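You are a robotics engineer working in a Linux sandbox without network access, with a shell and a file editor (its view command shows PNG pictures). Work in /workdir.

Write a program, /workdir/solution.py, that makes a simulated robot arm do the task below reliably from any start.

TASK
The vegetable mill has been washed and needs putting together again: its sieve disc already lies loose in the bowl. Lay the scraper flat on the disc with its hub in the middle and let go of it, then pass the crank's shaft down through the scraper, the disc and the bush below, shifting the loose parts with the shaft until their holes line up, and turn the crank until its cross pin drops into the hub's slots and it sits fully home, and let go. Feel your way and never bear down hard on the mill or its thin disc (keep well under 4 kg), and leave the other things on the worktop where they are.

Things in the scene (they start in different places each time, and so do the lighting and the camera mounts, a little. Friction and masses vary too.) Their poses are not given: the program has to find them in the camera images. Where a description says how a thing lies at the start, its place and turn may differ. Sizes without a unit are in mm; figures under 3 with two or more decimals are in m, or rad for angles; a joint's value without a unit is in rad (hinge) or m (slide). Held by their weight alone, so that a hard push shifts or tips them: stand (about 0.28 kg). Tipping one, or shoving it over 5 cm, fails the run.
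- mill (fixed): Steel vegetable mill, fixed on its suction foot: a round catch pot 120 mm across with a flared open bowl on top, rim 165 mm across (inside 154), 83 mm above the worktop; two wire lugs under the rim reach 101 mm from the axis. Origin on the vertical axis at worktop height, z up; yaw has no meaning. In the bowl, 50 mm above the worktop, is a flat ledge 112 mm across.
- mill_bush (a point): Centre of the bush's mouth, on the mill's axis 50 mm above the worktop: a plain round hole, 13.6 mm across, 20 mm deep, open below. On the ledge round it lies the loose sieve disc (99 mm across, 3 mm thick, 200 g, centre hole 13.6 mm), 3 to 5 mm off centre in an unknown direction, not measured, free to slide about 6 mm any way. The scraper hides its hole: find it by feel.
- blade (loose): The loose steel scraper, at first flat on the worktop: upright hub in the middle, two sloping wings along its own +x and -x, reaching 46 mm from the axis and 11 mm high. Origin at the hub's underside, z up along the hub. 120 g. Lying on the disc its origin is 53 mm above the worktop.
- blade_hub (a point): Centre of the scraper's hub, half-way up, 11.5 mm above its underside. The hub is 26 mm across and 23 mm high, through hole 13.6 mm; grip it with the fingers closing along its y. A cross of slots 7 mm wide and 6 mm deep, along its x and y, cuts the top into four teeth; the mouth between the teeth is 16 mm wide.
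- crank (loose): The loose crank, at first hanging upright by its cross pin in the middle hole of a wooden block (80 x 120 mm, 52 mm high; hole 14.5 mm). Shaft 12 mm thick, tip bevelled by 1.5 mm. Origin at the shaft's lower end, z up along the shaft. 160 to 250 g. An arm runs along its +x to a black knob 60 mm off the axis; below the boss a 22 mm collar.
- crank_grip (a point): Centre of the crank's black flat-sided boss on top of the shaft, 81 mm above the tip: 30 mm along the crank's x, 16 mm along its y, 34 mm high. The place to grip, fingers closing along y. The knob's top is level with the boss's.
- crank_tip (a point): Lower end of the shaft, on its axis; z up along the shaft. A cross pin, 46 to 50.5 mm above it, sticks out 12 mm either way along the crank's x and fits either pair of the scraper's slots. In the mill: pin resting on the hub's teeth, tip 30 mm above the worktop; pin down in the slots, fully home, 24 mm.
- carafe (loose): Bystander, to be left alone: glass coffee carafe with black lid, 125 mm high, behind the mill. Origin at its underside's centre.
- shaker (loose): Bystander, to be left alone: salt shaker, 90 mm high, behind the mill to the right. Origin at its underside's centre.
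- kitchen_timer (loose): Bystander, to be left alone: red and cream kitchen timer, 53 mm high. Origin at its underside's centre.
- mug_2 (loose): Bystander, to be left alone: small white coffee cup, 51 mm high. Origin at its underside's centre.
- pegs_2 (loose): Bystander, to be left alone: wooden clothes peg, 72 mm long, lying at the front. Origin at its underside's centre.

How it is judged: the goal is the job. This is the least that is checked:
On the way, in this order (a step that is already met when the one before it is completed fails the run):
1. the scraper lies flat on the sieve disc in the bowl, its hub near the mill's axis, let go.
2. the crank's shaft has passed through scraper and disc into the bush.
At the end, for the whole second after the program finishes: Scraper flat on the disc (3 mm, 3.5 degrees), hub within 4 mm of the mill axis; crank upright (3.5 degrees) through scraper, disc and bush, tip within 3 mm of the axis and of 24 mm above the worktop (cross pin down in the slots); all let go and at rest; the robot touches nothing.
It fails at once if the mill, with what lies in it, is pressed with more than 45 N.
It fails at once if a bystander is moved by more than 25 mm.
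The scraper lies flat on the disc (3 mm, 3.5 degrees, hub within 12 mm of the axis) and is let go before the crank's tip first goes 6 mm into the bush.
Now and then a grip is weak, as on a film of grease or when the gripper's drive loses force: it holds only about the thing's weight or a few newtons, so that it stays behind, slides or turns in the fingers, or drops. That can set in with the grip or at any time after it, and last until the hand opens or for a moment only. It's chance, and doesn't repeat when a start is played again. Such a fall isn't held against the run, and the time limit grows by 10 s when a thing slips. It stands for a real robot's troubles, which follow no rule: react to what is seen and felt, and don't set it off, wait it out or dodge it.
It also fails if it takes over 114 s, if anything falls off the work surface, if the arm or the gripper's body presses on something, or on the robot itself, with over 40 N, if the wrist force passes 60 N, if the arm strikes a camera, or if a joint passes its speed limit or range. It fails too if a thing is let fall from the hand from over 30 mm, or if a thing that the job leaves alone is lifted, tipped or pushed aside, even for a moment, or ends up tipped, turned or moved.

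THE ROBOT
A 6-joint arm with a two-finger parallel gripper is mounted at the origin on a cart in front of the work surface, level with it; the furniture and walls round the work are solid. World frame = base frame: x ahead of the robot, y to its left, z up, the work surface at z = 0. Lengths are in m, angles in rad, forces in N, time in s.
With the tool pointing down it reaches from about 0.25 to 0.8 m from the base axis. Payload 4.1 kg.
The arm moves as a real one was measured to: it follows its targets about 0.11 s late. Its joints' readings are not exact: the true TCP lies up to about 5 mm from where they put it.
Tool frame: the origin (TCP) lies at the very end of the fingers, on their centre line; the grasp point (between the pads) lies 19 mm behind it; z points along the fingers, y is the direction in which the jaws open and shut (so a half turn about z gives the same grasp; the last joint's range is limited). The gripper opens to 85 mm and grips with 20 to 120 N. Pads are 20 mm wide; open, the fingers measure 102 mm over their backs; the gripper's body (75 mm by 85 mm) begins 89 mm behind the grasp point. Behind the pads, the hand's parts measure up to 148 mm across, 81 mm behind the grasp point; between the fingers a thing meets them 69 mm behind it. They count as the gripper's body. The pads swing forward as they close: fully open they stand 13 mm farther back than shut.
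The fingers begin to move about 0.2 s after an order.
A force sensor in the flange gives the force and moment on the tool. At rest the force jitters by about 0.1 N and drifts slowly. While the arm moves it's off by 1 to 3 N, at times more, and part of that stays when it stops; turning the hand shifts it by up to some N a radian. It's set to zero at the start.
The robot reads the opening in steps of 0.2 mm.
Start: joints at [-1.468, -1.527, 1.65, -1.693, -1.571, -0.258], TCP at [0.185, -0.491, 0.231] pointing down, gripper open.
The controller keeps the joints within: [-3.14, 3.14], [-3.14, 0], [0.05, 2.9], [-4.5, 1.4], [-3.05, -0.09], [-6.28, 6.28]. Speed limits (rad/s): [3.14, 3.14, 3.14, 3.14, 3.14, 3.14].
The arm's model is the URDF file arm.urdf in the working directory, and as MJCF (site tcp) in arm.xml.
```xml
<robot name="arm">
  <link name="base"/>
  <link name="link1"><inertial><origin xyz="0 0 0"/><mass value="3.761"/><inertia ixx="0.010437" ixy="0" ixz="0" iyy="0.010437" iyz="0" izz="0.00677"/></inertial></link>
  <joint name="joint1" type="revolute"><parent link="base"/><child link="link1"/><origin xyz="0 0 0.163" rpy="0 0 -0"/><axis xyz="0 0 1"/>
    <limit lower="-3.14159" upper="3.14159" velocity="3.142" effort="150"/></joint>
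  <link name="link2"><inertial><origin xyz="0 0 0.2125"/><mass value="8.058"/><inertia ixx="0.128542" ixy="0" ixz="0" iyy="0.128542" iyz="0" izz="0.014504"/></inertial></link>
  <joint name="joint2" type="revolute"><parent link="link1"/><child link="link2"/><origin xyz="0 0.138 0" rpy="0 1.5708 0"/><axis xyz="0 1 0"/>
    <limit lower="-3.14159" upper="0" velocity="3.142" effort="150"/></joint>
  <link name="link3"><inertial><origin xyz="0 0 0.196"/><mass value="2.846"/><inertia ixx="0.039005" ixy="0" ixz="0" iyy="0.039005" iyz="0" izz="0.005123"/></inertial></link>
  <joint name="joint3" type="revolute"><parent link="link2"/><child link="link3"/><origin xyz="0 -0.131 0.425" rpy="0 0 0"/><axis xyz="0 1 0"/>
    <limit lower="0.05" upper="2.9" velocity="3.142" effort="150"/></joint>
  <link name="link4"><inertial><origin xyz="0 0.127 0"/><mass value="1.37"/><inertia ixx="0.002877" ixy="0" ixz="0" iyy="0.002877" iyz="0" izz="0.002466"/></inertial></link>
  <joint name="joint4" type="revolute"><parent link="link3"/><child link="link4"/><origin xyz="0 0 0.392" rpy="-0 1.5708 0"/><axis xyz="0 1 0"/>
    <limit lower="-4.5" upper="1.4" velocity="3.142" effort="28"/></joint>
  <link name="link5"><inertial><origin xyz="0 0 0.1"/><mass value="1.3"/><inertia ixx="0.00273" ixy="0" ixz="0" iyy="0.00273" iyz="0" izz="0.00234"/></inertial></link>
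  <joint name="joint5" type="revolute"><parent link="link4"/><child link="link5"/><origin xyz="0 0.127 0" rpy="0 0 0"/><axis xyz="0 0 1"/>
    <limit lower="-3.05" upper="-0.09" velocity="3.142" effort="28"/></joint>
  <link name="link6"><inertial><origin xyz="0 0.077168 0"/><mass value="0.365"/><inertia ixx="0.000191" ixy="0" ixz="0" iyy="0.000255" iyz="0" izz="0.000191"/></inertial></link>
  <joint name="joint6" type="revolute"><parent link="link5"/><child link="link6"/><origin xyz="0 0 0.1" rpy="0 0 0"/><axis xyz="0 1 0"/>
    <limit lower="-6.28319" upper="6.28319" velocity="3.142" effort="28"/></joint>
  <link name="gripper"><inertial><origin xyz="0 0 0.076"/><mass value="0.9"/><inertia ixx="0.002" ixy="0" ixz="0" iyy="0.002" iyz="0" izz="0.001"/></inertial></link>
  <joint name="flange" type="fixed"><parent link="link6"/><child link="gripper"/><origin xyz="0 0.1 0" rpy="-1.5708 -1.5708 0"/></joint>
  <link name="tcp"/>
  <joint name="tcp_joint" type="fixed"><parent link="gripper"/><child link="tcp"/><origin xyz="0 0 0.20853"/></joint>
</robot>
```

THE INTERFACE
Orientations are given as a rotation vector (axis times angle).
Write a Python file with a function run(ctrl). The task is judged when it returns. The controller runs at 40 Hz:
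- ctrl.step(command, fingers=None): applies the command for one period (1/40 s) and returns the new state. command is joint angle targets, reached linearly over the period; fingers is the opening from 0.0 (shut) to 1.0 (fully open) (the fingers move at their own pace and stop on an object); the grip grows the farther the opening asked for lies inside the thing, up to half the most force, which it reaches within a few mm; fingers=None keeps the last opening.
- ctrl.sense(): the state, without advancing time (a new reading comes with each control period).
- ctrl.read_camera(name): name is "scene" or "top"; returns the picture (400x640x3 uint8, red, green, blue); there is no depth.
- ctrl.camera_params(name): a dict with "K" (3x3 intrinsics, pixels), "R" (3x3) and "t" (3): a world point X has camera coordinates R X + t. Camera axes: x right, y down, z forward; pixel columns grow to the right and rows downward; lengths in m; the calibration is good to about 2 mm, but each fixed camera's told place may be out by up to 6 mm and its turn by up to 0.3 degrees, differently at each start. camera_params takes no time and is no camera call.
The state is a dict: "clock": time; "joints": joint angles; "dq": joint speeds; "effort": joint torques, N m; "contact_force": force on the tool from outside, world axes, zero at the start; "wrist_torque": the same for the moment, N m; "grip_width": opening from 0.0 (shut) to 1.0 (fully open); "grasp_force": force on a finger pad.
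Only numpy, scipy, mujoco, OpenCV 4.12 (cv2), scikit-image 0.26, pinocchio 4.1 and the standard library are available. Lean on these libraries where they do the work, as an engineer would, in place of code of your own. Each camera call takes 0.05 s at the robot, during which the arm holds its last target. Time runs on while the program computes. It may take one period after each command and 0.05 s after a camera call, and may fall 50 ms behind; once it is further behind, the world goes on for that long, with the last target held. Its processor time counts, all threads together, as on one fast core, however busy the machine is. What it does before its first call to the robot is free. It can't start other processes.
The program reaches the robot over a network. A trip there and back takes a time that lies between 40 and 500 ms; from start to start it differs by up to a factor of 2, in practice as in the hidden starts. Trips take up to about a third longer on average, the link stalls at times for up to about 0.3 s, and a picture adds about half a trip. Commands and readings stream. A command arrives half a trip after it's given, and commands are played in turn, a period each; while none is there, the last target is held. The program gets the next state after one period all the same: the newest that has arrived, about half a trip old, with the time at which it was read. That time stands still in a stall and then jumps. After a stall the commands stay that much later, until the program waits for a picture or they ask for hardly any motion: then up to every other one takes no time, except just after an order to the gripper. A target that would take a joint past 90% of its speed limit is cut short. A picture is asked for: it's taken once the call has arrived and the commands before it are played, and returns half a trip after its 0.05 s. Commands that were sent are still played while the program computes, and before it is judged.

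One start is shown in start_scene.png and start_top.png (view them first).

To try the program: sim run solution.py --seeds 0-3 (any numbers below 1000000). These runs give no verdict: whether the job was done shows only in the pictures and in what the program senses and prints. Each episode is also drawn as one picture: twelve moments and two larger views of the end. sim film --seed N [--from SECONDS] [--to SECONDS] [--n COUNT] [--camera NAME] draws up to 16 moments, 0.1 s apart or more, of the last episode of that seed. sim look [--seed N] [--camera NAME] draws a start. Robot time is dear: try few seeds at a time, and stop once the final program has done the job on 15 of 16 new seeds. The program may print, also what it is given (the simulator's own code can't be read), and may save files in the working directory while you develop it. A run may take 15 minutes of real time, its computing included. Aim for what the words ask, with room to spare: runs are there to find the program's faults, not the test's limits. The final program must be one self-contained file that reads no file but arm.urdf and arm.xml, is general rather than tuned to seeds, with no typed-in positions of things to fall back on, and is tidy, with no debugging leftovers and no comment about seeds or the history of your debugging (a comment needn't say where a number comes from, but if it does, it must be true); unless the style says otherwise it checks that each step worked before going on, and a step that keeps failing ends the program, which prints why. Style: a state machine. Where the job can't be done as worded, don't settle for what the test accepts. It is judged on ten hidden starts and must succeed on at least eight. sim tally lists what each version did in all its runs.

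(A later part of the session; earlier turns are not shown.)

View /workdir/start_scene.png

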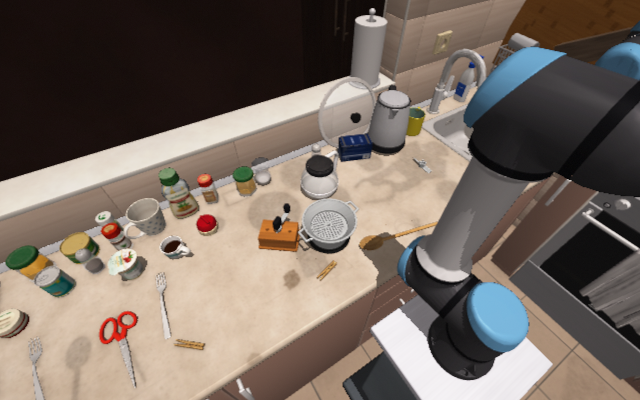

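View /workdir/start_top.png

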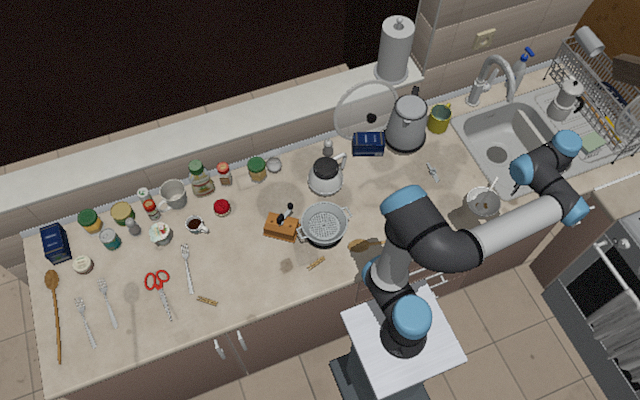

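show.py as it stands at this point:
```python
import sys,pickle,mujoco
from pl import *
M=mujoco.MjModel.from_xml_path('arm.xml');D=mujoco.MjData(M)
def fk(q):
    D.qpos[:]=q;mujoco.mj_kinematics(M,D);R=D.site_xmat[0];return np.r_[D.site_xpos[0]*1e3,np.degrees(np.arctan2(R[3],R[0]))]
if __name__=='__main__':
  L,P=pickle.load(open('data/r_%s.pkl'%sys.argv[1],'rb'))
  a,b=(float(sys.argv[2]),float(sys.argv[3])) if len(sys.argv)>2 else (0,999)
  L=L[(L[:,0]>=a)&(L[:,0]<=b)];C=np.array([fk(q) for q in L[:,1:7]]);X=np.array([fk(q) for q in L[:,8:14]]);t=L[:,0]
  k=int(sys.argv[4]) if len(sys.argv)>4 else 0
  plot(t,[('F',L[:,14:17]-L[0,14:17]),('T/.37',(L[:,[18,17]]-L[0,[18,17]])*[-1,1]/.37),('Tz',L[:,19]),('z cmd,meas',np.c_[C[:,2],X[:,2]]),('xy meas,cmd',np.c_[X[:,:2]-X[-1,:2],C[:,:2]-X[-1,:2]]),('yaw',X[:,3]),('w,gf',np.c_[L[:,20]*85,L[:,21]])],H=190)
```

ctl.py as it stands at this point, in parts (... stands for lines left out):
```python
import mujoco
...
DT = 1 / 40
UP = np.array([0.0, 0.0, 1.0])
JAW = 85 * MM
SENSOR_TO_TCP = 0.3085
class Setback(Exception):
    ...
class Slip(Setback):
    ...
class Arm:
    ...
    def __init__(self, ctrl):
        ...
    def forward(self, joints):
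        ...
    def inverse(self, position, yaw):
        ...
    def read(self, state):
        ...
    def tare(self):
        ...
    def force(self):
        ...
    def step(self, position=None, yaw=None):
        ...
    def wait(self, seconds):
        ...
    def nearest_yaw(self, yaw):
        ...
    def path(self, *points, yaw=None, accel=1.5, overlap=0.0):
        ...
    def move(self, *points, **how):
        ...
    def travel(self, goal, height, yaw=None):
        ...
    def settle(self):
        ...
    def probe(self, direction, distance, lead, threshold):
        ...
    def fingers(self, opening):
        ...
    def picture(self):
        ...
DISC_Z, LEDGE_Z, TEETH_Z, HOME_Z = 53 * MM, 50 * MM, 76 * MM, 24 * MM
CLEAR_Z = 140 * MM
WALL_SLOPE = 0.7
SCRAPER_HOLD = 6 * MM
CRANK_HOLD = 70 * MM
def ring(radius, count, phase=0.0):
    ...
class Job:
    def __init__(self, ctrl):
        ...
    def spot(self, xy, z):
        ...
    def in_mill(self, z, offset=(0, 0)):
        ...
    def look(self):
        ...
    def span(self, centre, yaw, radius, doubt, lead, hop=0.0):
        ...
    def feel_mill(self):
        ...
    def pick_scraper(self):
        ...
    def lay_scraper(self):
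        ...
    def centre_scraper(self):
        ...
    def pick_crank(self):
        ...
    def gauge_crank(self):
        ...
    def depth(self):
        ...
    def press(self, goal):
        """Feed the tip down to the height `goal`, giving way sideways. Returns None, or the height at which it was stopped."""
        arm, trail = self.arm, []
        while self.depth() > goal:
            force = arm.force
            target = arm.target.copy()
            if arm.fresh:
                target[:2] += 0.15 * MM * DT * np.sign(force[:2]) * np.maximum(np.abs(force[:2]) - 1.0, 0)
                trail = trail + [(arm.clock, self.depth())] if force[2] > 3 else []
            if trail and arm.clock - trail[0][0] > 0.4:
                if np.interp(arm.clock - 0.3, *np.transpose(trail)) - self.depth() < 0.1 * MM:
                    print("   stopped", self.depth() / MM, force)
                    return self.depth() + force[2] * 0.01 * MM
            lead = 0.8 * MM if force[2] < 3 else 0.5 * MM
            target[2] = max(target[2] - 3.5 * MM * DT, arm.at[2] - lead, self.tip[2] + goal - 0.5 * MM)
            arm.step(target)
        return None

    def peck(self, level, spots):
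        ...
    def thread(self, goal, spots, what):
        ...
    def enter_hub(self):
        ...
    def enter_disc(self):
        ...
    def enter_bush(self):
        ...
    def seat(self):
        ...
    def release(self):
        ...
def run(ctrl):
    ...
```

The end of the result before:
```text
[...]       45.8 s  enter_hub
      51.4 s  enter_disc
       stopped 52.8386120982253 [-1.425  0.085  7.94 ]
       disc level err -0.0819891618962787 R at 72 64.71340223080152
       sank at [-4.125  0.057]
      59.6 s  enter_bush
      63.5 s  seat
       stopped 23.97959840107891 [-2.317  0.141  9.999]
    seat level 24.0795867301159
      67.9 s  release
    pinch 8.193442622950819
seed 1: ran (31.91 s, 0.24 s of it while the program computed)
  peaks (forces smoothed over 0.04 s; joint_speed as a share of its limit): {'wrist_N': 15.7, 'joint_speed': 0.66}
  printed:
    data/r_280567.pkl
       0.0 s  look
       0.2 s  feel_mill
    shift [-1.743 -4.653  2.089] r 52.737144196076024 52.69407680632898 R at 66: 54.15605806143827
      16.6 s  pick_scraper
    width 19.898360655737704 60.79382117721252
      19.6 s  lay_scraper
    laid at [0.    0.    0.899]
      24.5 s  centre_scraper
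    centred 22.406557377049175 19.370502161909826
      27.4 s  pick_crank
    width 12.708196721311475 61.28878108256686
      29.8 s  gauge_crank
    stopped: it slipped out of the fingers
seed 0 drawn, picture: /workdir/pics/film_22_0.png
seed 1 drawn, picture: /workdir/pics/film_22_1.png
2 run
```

```bash
cd /workdir; python show.py 280567 29 33; cp z.png z2.png; python show.py 284954 45 73; sim film --seed 1 --from 29.8 --to 31.9 --n 8
```

View /workdir/z.png

View /workdir/z2.png

View /workdir/pics/film_22_0.png

View /workdir/pics/film_22_1.png

```text
picture: /workdir/pics/part_2_1.png
```

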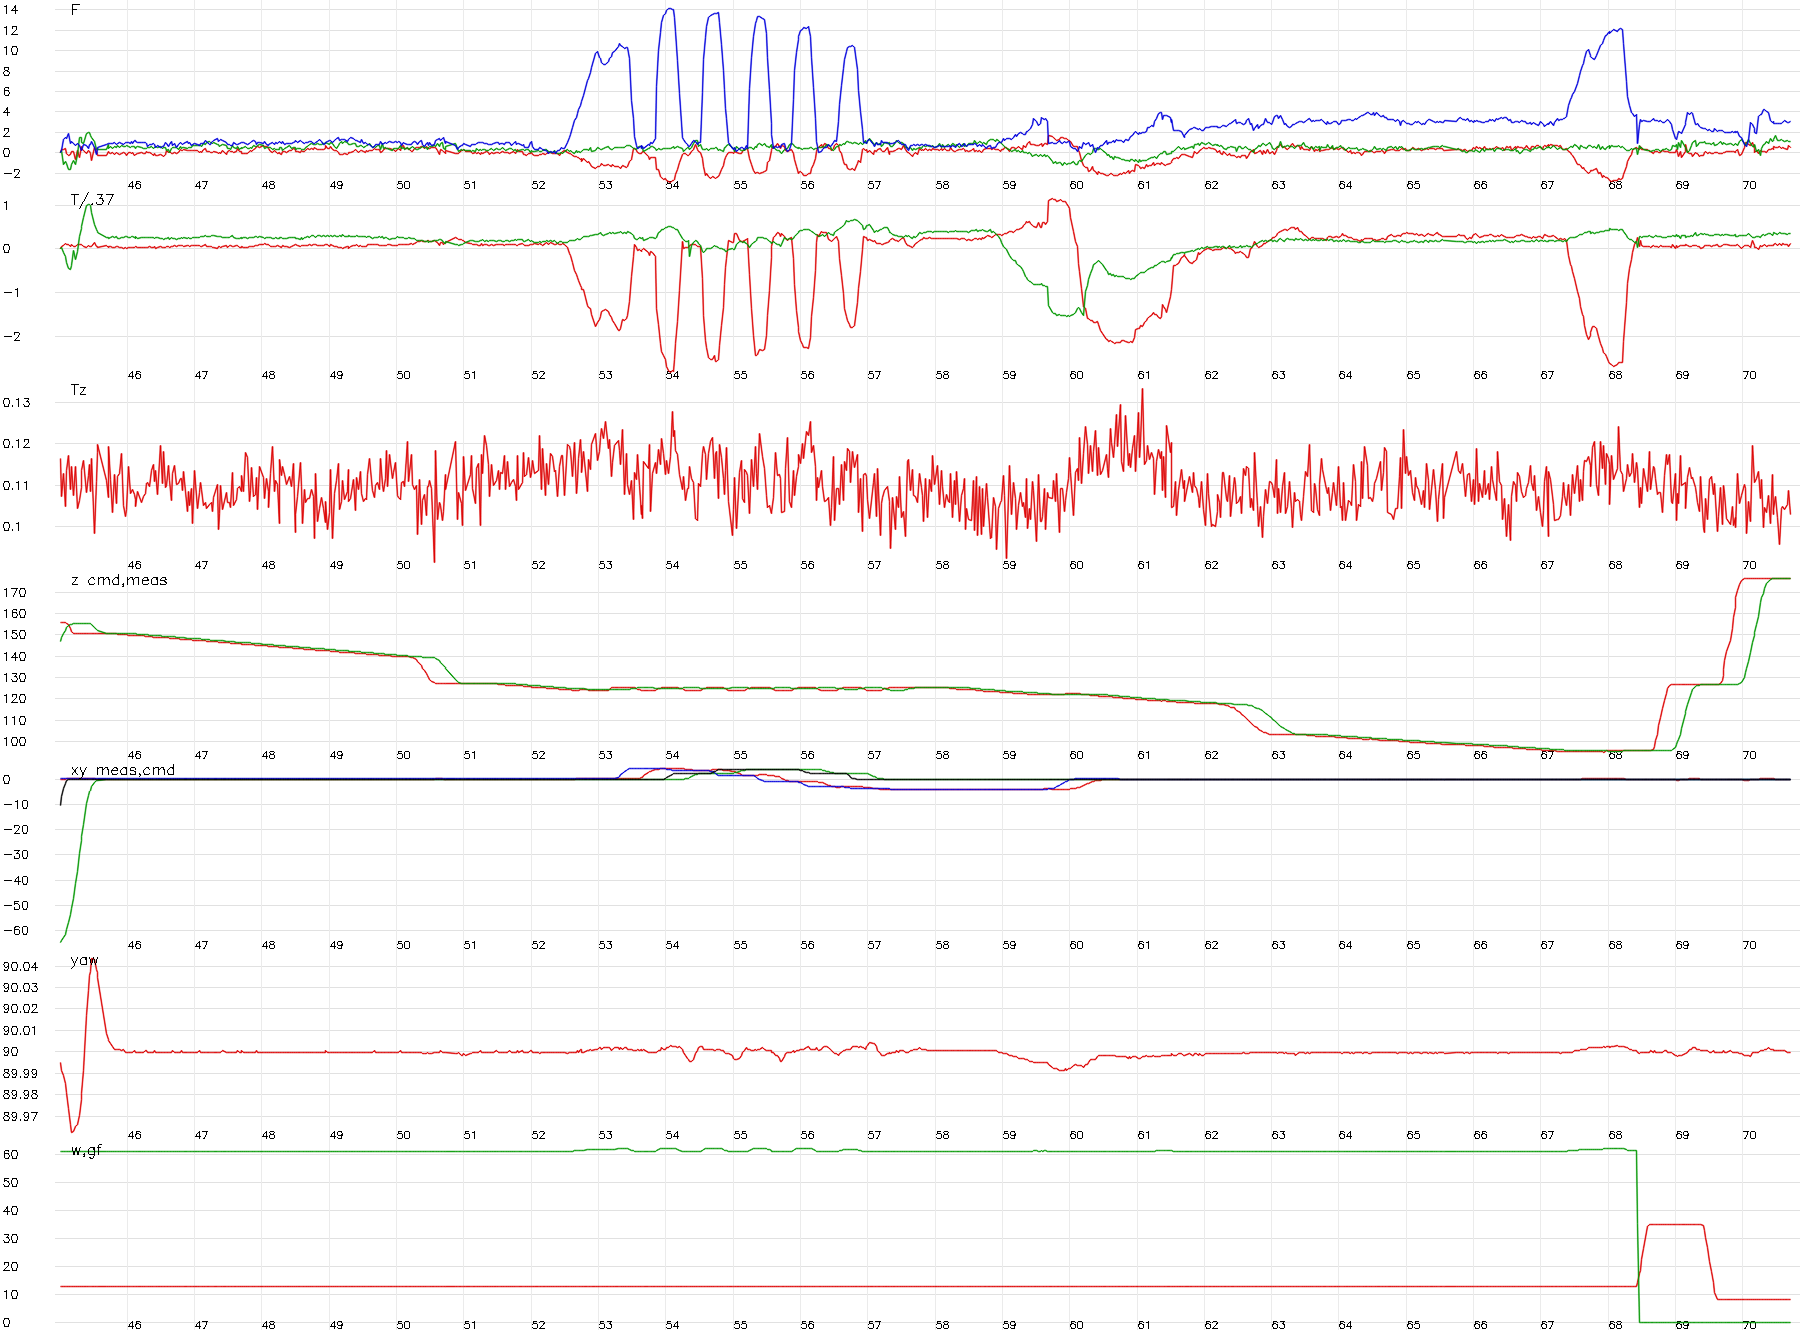

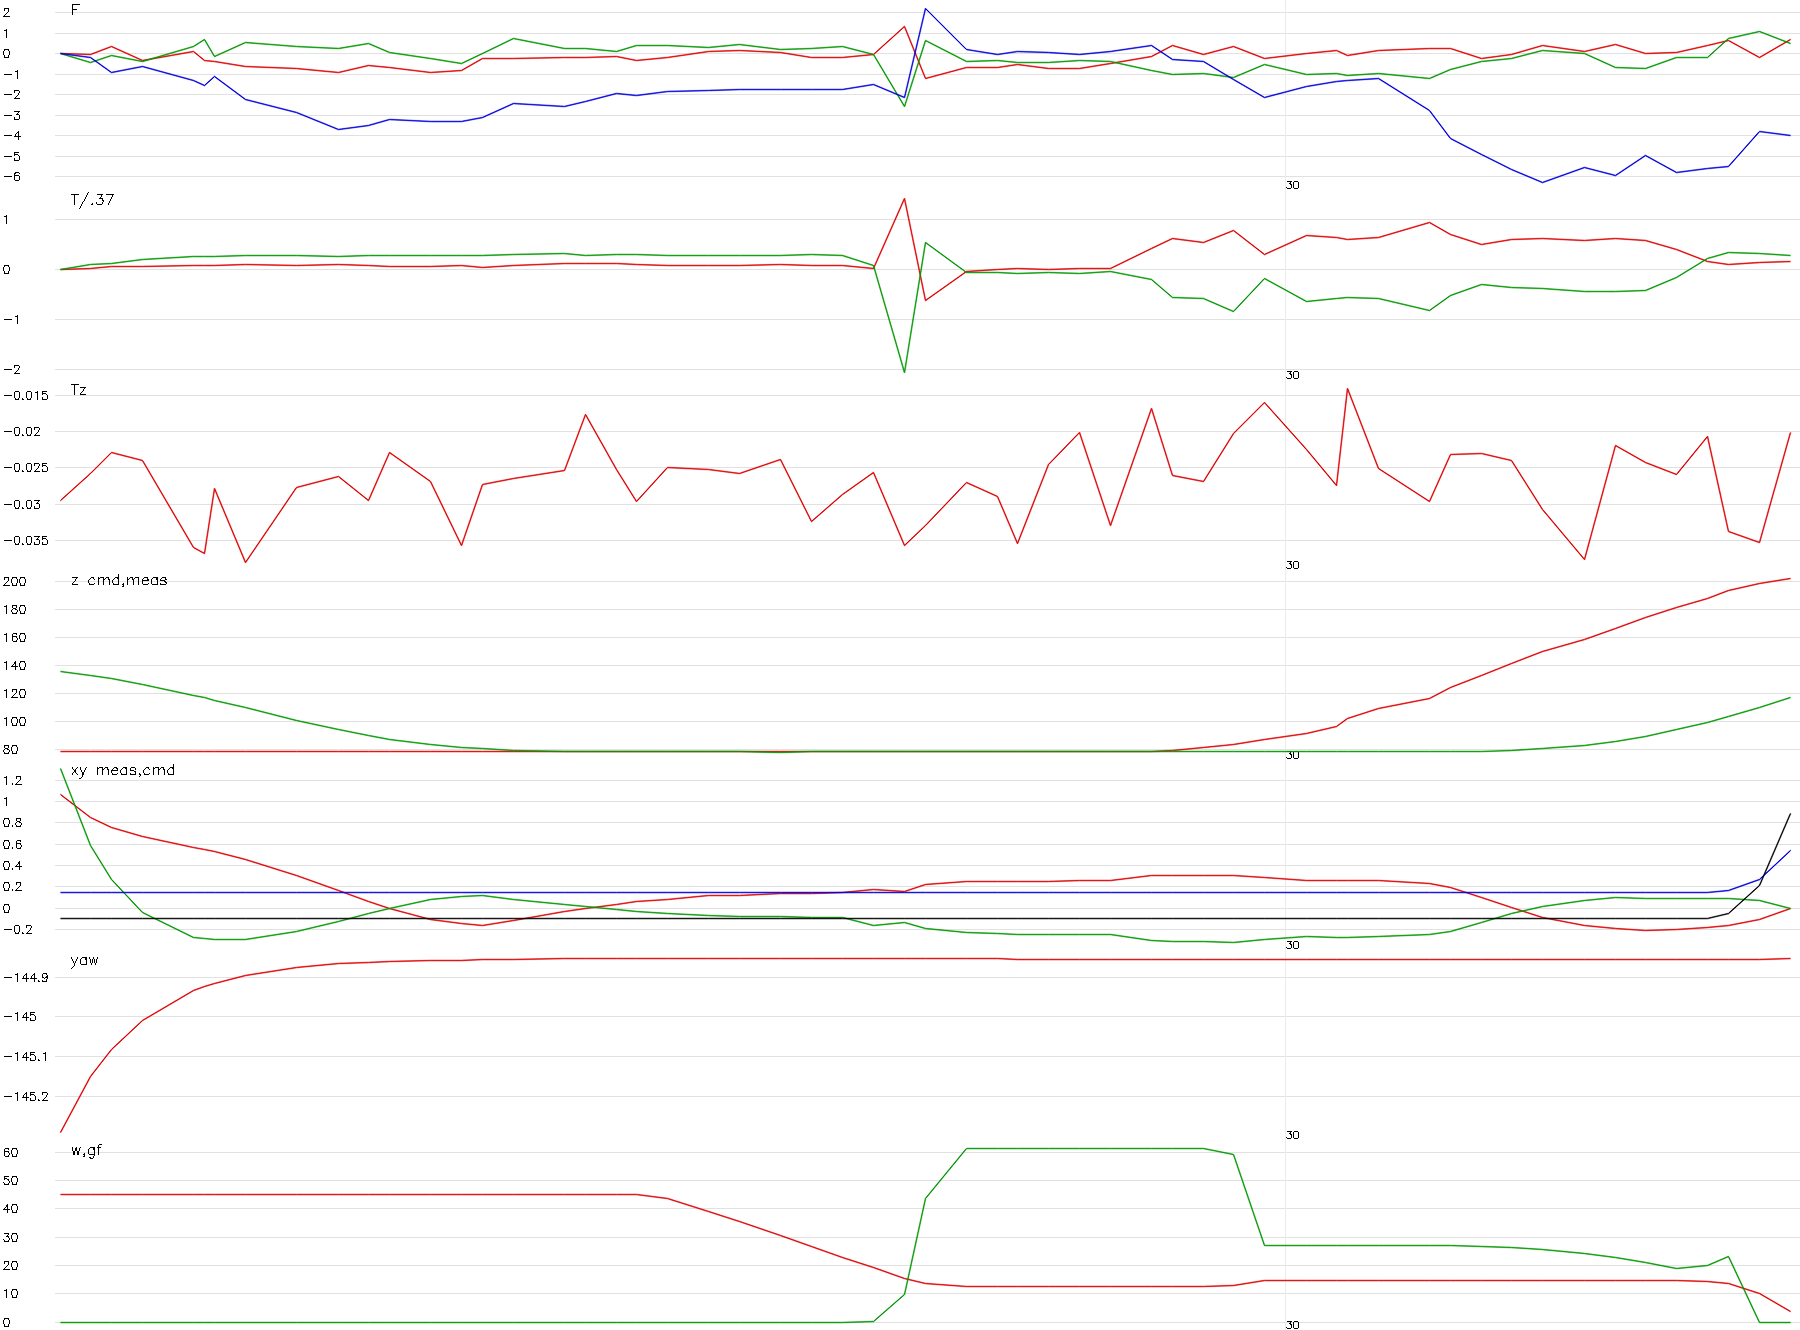

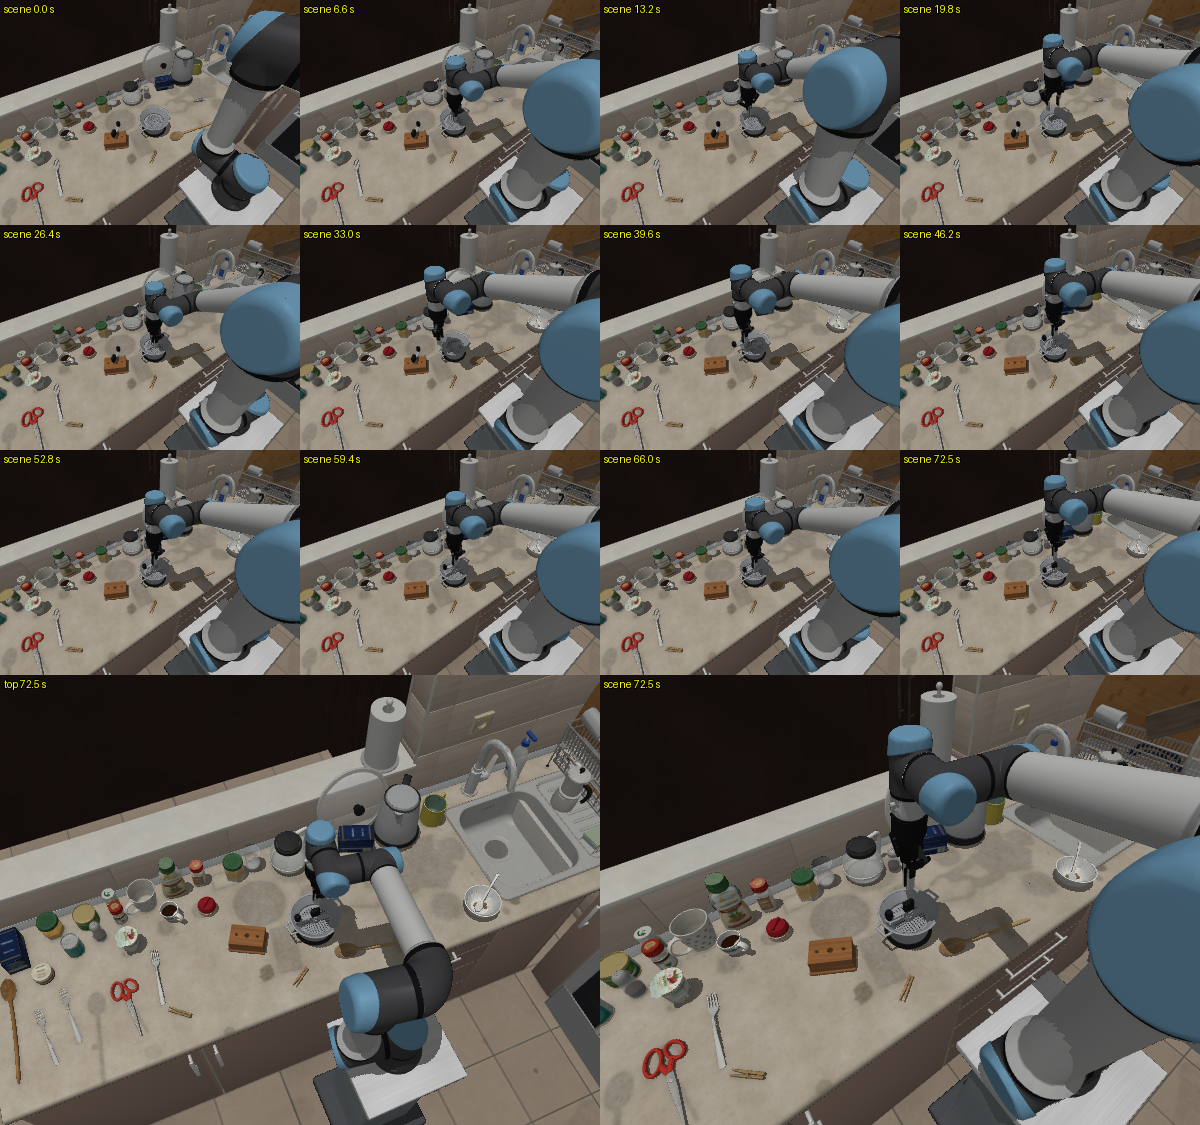

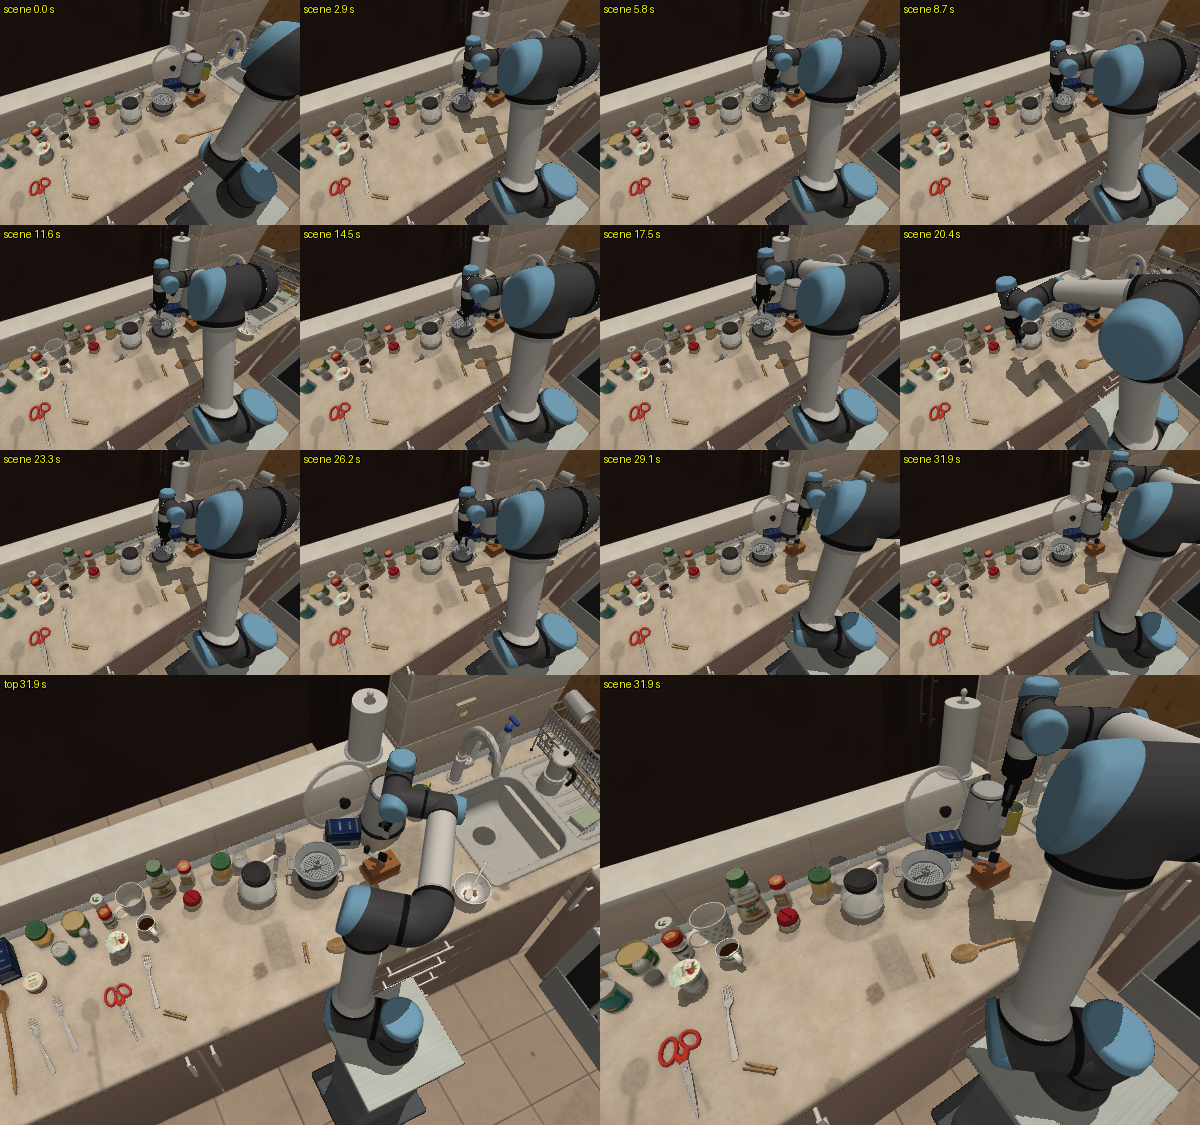

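```bash
cd /workdir; sed -i 's/lead = 0.8 \* MM if force\[2\] < 3 else/lead = 0.9 * MM if force[2] < 5 else/; s/if force\[2\] > 3 else \[\]/if force[2] > 4.5 else []/' ctl.py; cat vis.py ctl.py tail.py > dev.py; sim run dev.py --seeds 2-7 | grep -v -E "width|centred|  look|feel_mill"
```

```text
seed 2: ran (57.03 s, 0.12 s of it while the program computed)
  peaks (forces smoothed over 0.04 s; joint_speed as a share of its limit): {'wrist_N': 17.29, 'joint_speed': 0.7}
  printed:
    data/r_284274.pkl
    shift [  5.623 -10.489   1.898] r 52.61551140383332 52.449523925126364 R at 66: 53.777801100567544
      17.3 s  pick_scraper
      20.6 s  lay_scraper
    laid at [ 0.    -0.     1.144]
      25.2 s  centre_scraper
      28.1 s  pick_crank
      30.9 s  gauge_crank
    gauge [ 0.   -3.51  0.  ] 64.01671860652701
      38.8 s  enter_hub
      42.9 s  enter_disc
      45.2 s  enter_bush
       stopped 48.40402133689025 [-0.383 -1.037  7.009]
       sank at [ 2.07  -0.099]
      50.3 s  seat
       stopped 24.14902779989708 [-4.822 -0.513 11.822]
    seat level 24.267247396363327
      53.0 s  release
    pinch 8.193442622950819
seed 3: ran (54.23 s, 0.12 s of it while the program computed)
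  peaks (forces smoothed over 0.04 s; joint_speed as a share of its limit): {'wrist_N': 19.04, 'joint_speed': 0.68}
  printed:
    data/r_273206.pkl
    shift [-2.971 -3.113  1.763] r 52.524906953013236 52.52602867967715 R at 66: 53.76013062599349
      15.7 s  pick_scraper
      18.7 s  lay_scraper
    laid at [ 0.    -0.     0.682]
      23.6 s  centre_scraper
      26.5 s  pick_crank
      29.2 s  gauge_crank
    gauge [ 0.   -6.21  0.  ] 64.4076501896612
      37.3 s  enter_hub
      41.7 s  enter_disc
      43.6 s  enter_bush
      46.9 s  seat
       stopped 24.02062471985622 [-1.82   0.637  9.796]
    seat level 24.118586884573734
      50.0 s  release
    pinch 8.360655737704917
seed 4: ran (56.65 s, 0.09 s of it while the program computed)
  peaks (forces smoothed over 0.04 s; joint_speed as a share of its limit): {'wrist_N': 18.32, 'joint_speed': 0.67}
  printed:
    data/r_284466.pkl
    shift [-0.128 -2.337  1.726] r 52.599177111313296 52.5153676344591 R at 66: 53.72339145525975
      15.8 s  pick_scraper
      18.8 s  lay_scraper
    laid at [0.    0.    0.762]
      23.6 s  centre_scraper
      26.4 s  pick_crank
      29.1 s  gauge_crank
    gauge [0.    1.863 0.   ] 63.97304160573375
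      38.0 s  enter_hub
      42.4 s  enter_disc
      44.2 s  enter_bush
      48.8 s  seat
       stopped 24.03204741006941 [-0.577  0.281  8.871]
    seat level 24.120761561808578
      52.5 s  release
    pinch 8.193442622950819
seed 5: ran (67.63 s, 0.1 s of it while the program computed)
  peaks (forces smoothed over 0.04 s; joint_speed as a share of its limit): {'wrist_N': 16.46, 'joint_speed': 0.67}
  printed:
    data/r_275121.pkl
    shift [-4.969 -5.268  1.937] r 52.57775890968271 53.47470081644246 R at 66: 54.83078579053321
      17.6 s  pick_scraper
      21.4 s  lay_scraper
    laid at [0.    0.    0.836]
      26.8 s  centre_scraper
      29.7 s  pick_crank
      32.4 s  gauge_crank
    gauge [ 0.    -4.405  0.   ] 65.60243843134903
      41.9 s  enter_hub
      46.8 s  enter_disc
       stopped 53.29228572120356 [-1.301  0.079  7.374]
       disc level err 0.3660239935503601 R at 72 65.85865522683427
       sank at [-1.399 -3.764]
      55.9 s  enter_bush
      59.5 s  seat
       stopped 24.082634863290416 [-1.393 -1.063  7.876]
    seat level 24.16139337902874
      63.1 s  release
    pinch 8.360655737704917
seed 6: ran (22.34 s, 0.12 s of it while the program computed)
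  peaks (forces smoothed over 0.04 s; joint_speed as a share of its limit): {'wrist_N': 21.74, 'joint_speed': 0.66}
  printed:
    data/r_247808.pkl
    shift [-6.329 -2.556  1.617] r 52.45860545681627 53.933680173744754 R at 66: 55.065305629454215
      16.7 s  pick_scraper
      19.9 s  lay_scraper
    stopped: it slipped out of the fingers
seed 7: ran (63.74 s, 0.06 s of it while the program computed)
  peaks (forces smoothed over 0.04 s; joint_speed as a share of its limit): {'wrist_N': 17.31, 'joint_speed': 0.69}
  printed:
    data/r_280046.pkl
    shift [ 5.66  -3.693  1.946] r 52.74158351095107 52.69190569467202 R at 66: 54.05440054371714
      17.9 s  pick_scraper
      21.4 s  lay_scraper
    laid at [0.    0.    1.204]
      25.8 s  centre_scraper
      28.6 s  pick_crank
      31.2 s  gauge_crank
    gauge [0.   0.07 0.  ] 64.36694035674806
      39.9 s  enter_hub
      44.4 s  enter_disc
       stopped 53.25487916224253 [-1.876 -0.016  7.704]
       disc level err 0.3319238854611606 R at 72 64.59928707657086
       sank at [-3.205 -2.363]
      52.6 s  enter_bush
      56.3 s  seat
       stopped 24.039972490709577 [-3.102 -0.832  9.41 ]
    seat level 24.13407022648308
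      59.5 s  release
    pinch 8.193442622950819
seed 2 drawn, picture: /workdir/pics/film_28_2.png
seed 3 drawn, picture: /workdir/pics/film_28_3.png
seed 4 drawn, picture: /workdir/pics/film_28_4.png
seed 5 drawn, picture: /workdir/pics/film_28_5.png
seed 6 drawn, picture: /workdir/pics/film_28_6.png
seed 7 drawn, picture: /workdir/pics/film_28_7.png
6 run
```

```bash
cd /workdir; python show.py 247808 19.2 23; cp z.png z2.png; python show.py 284274 42 54
```

View /workdir/z2.png

View /workdir/pics/film_28_6.png

View /workdir/z.png

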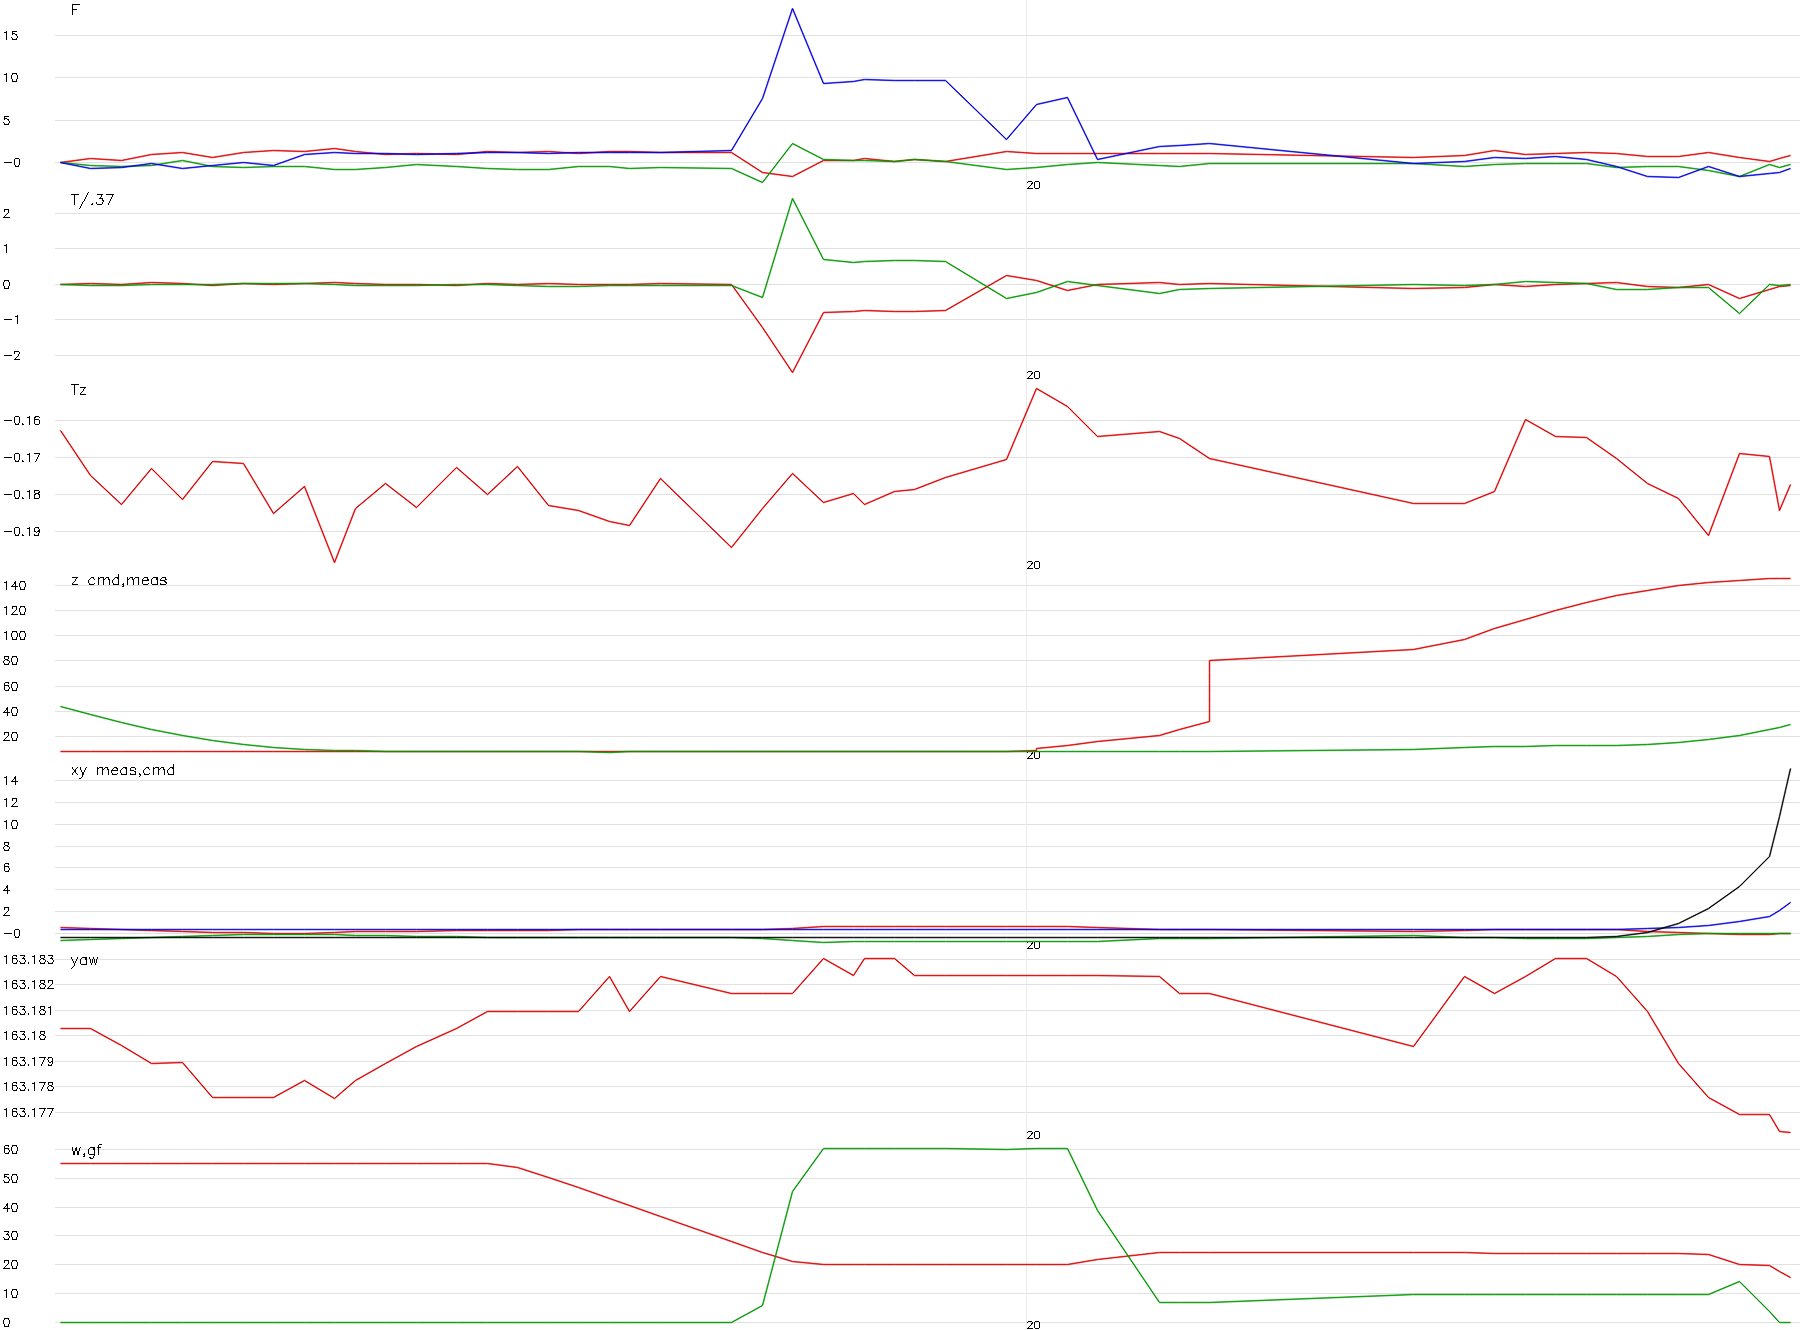

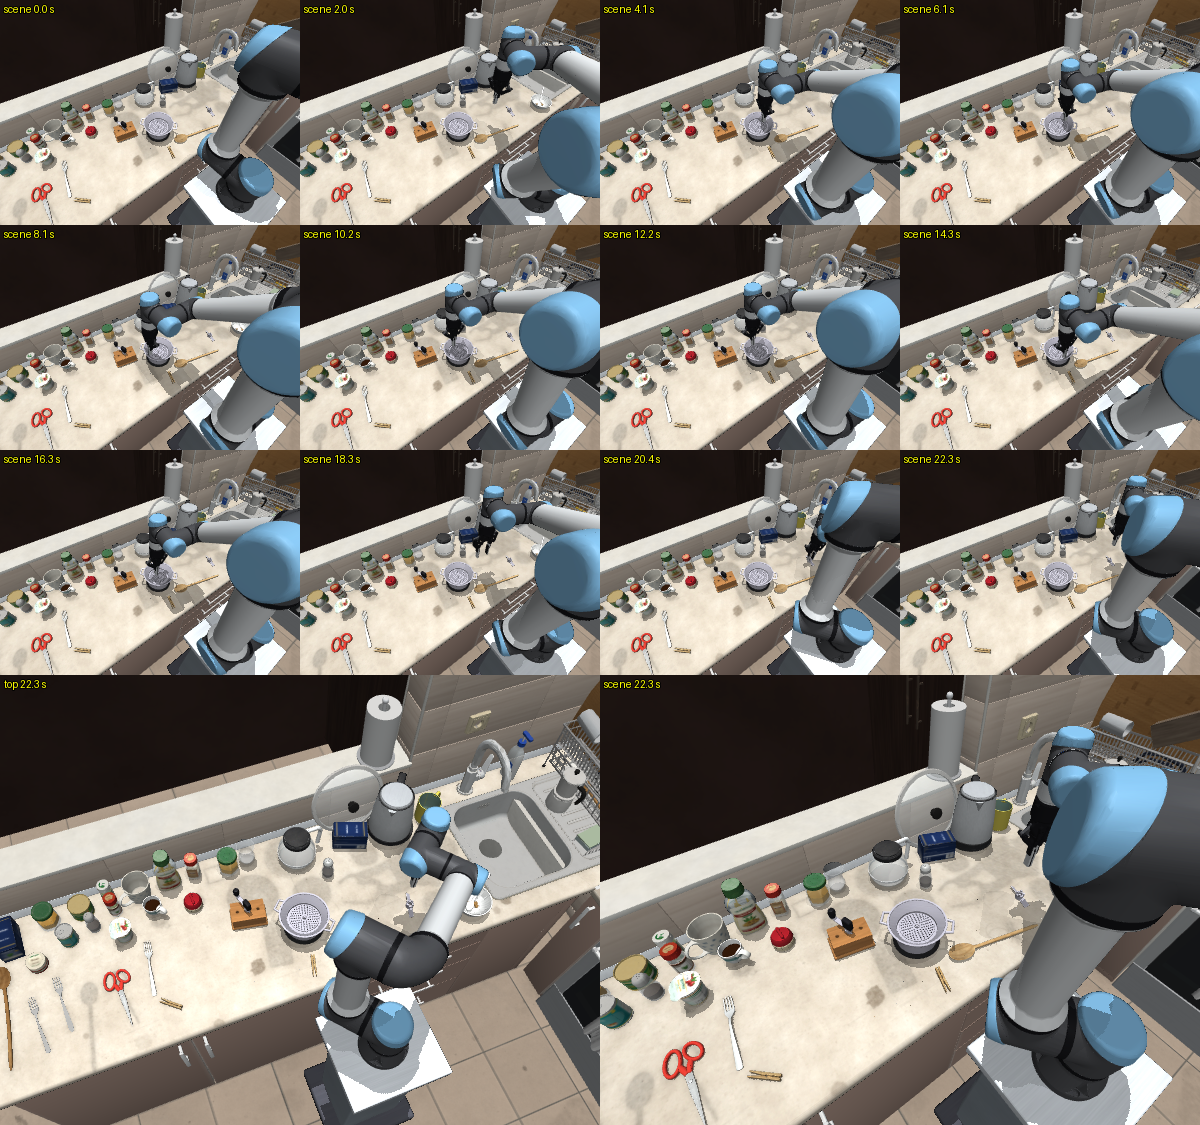

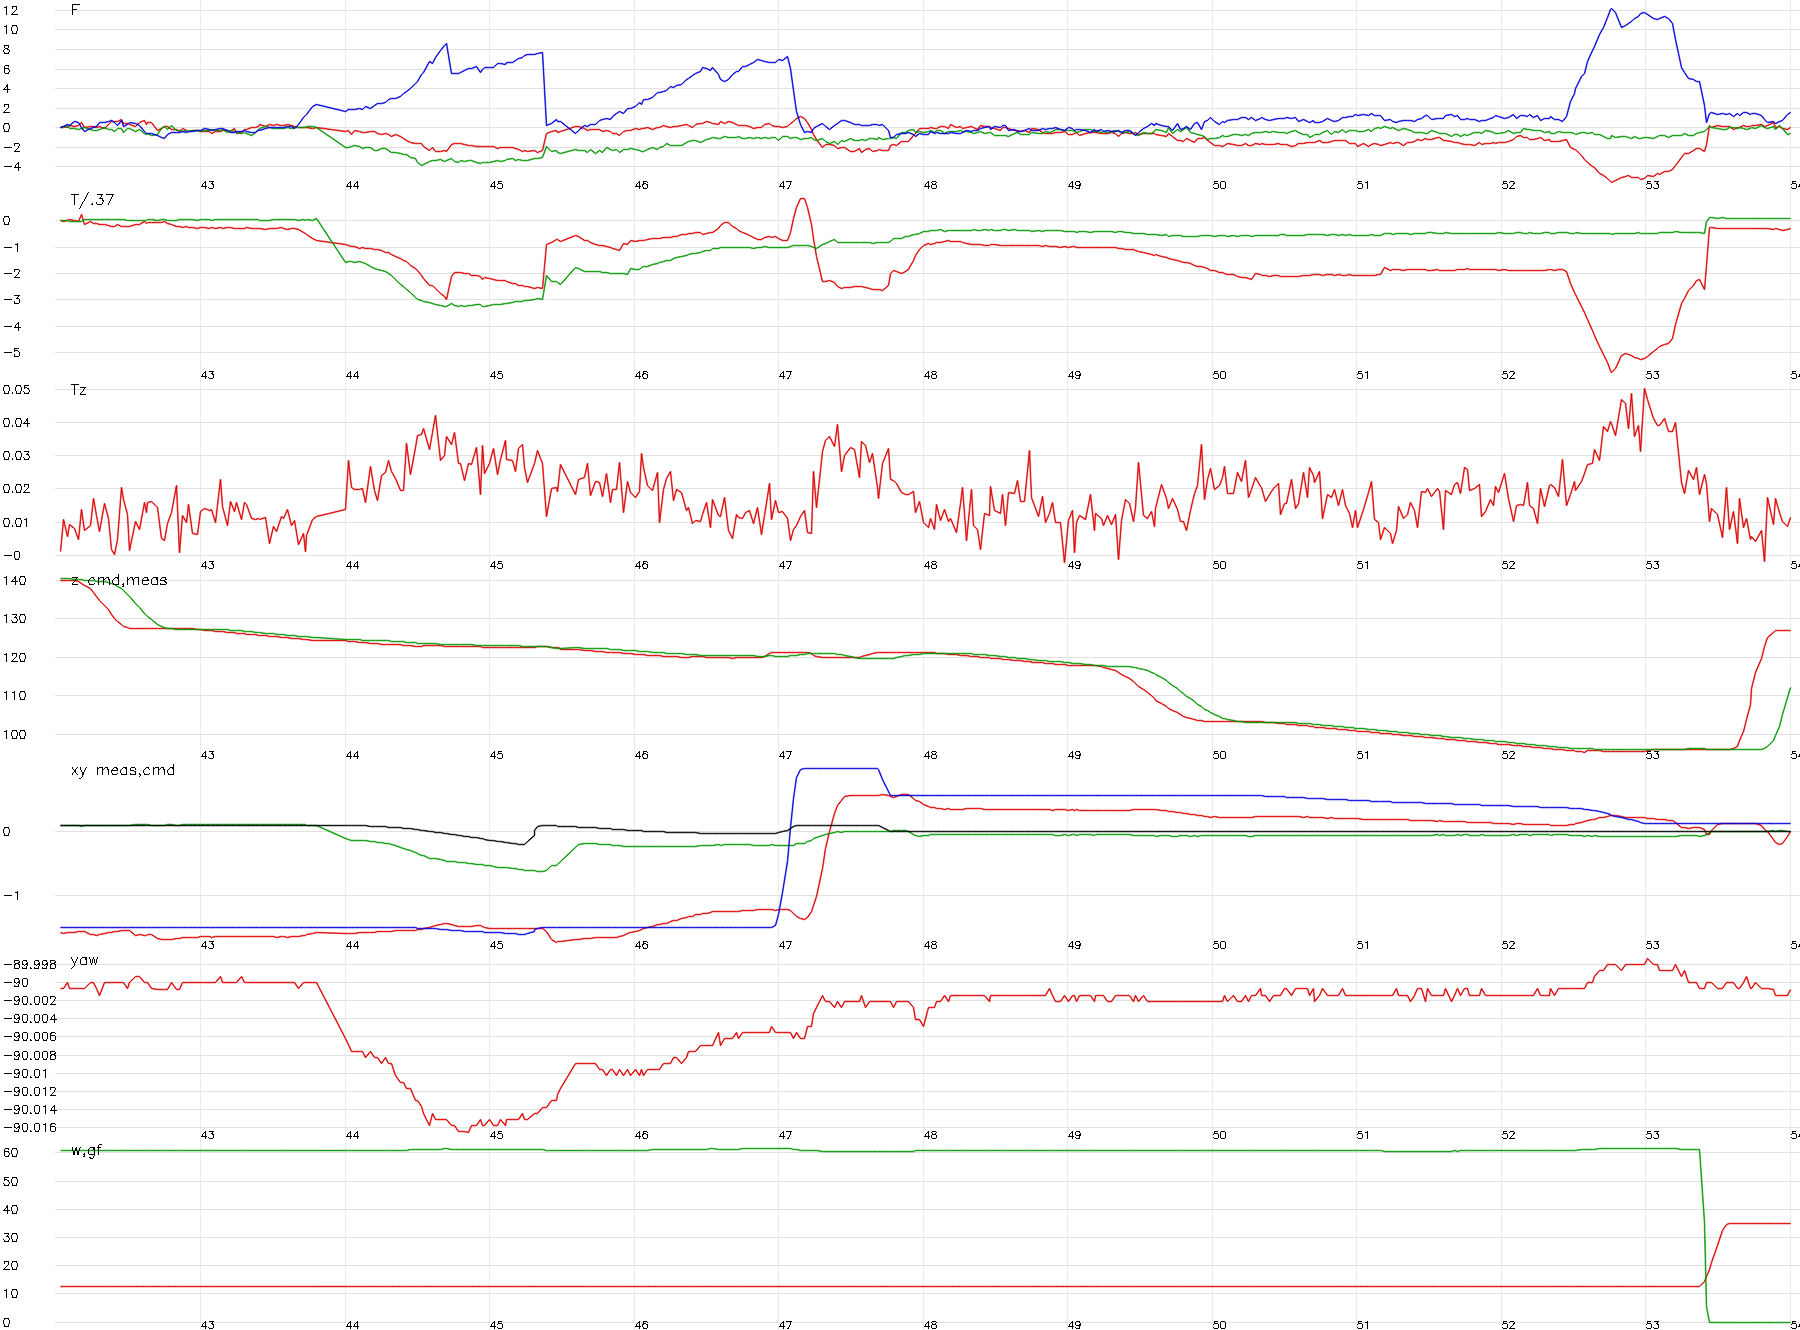

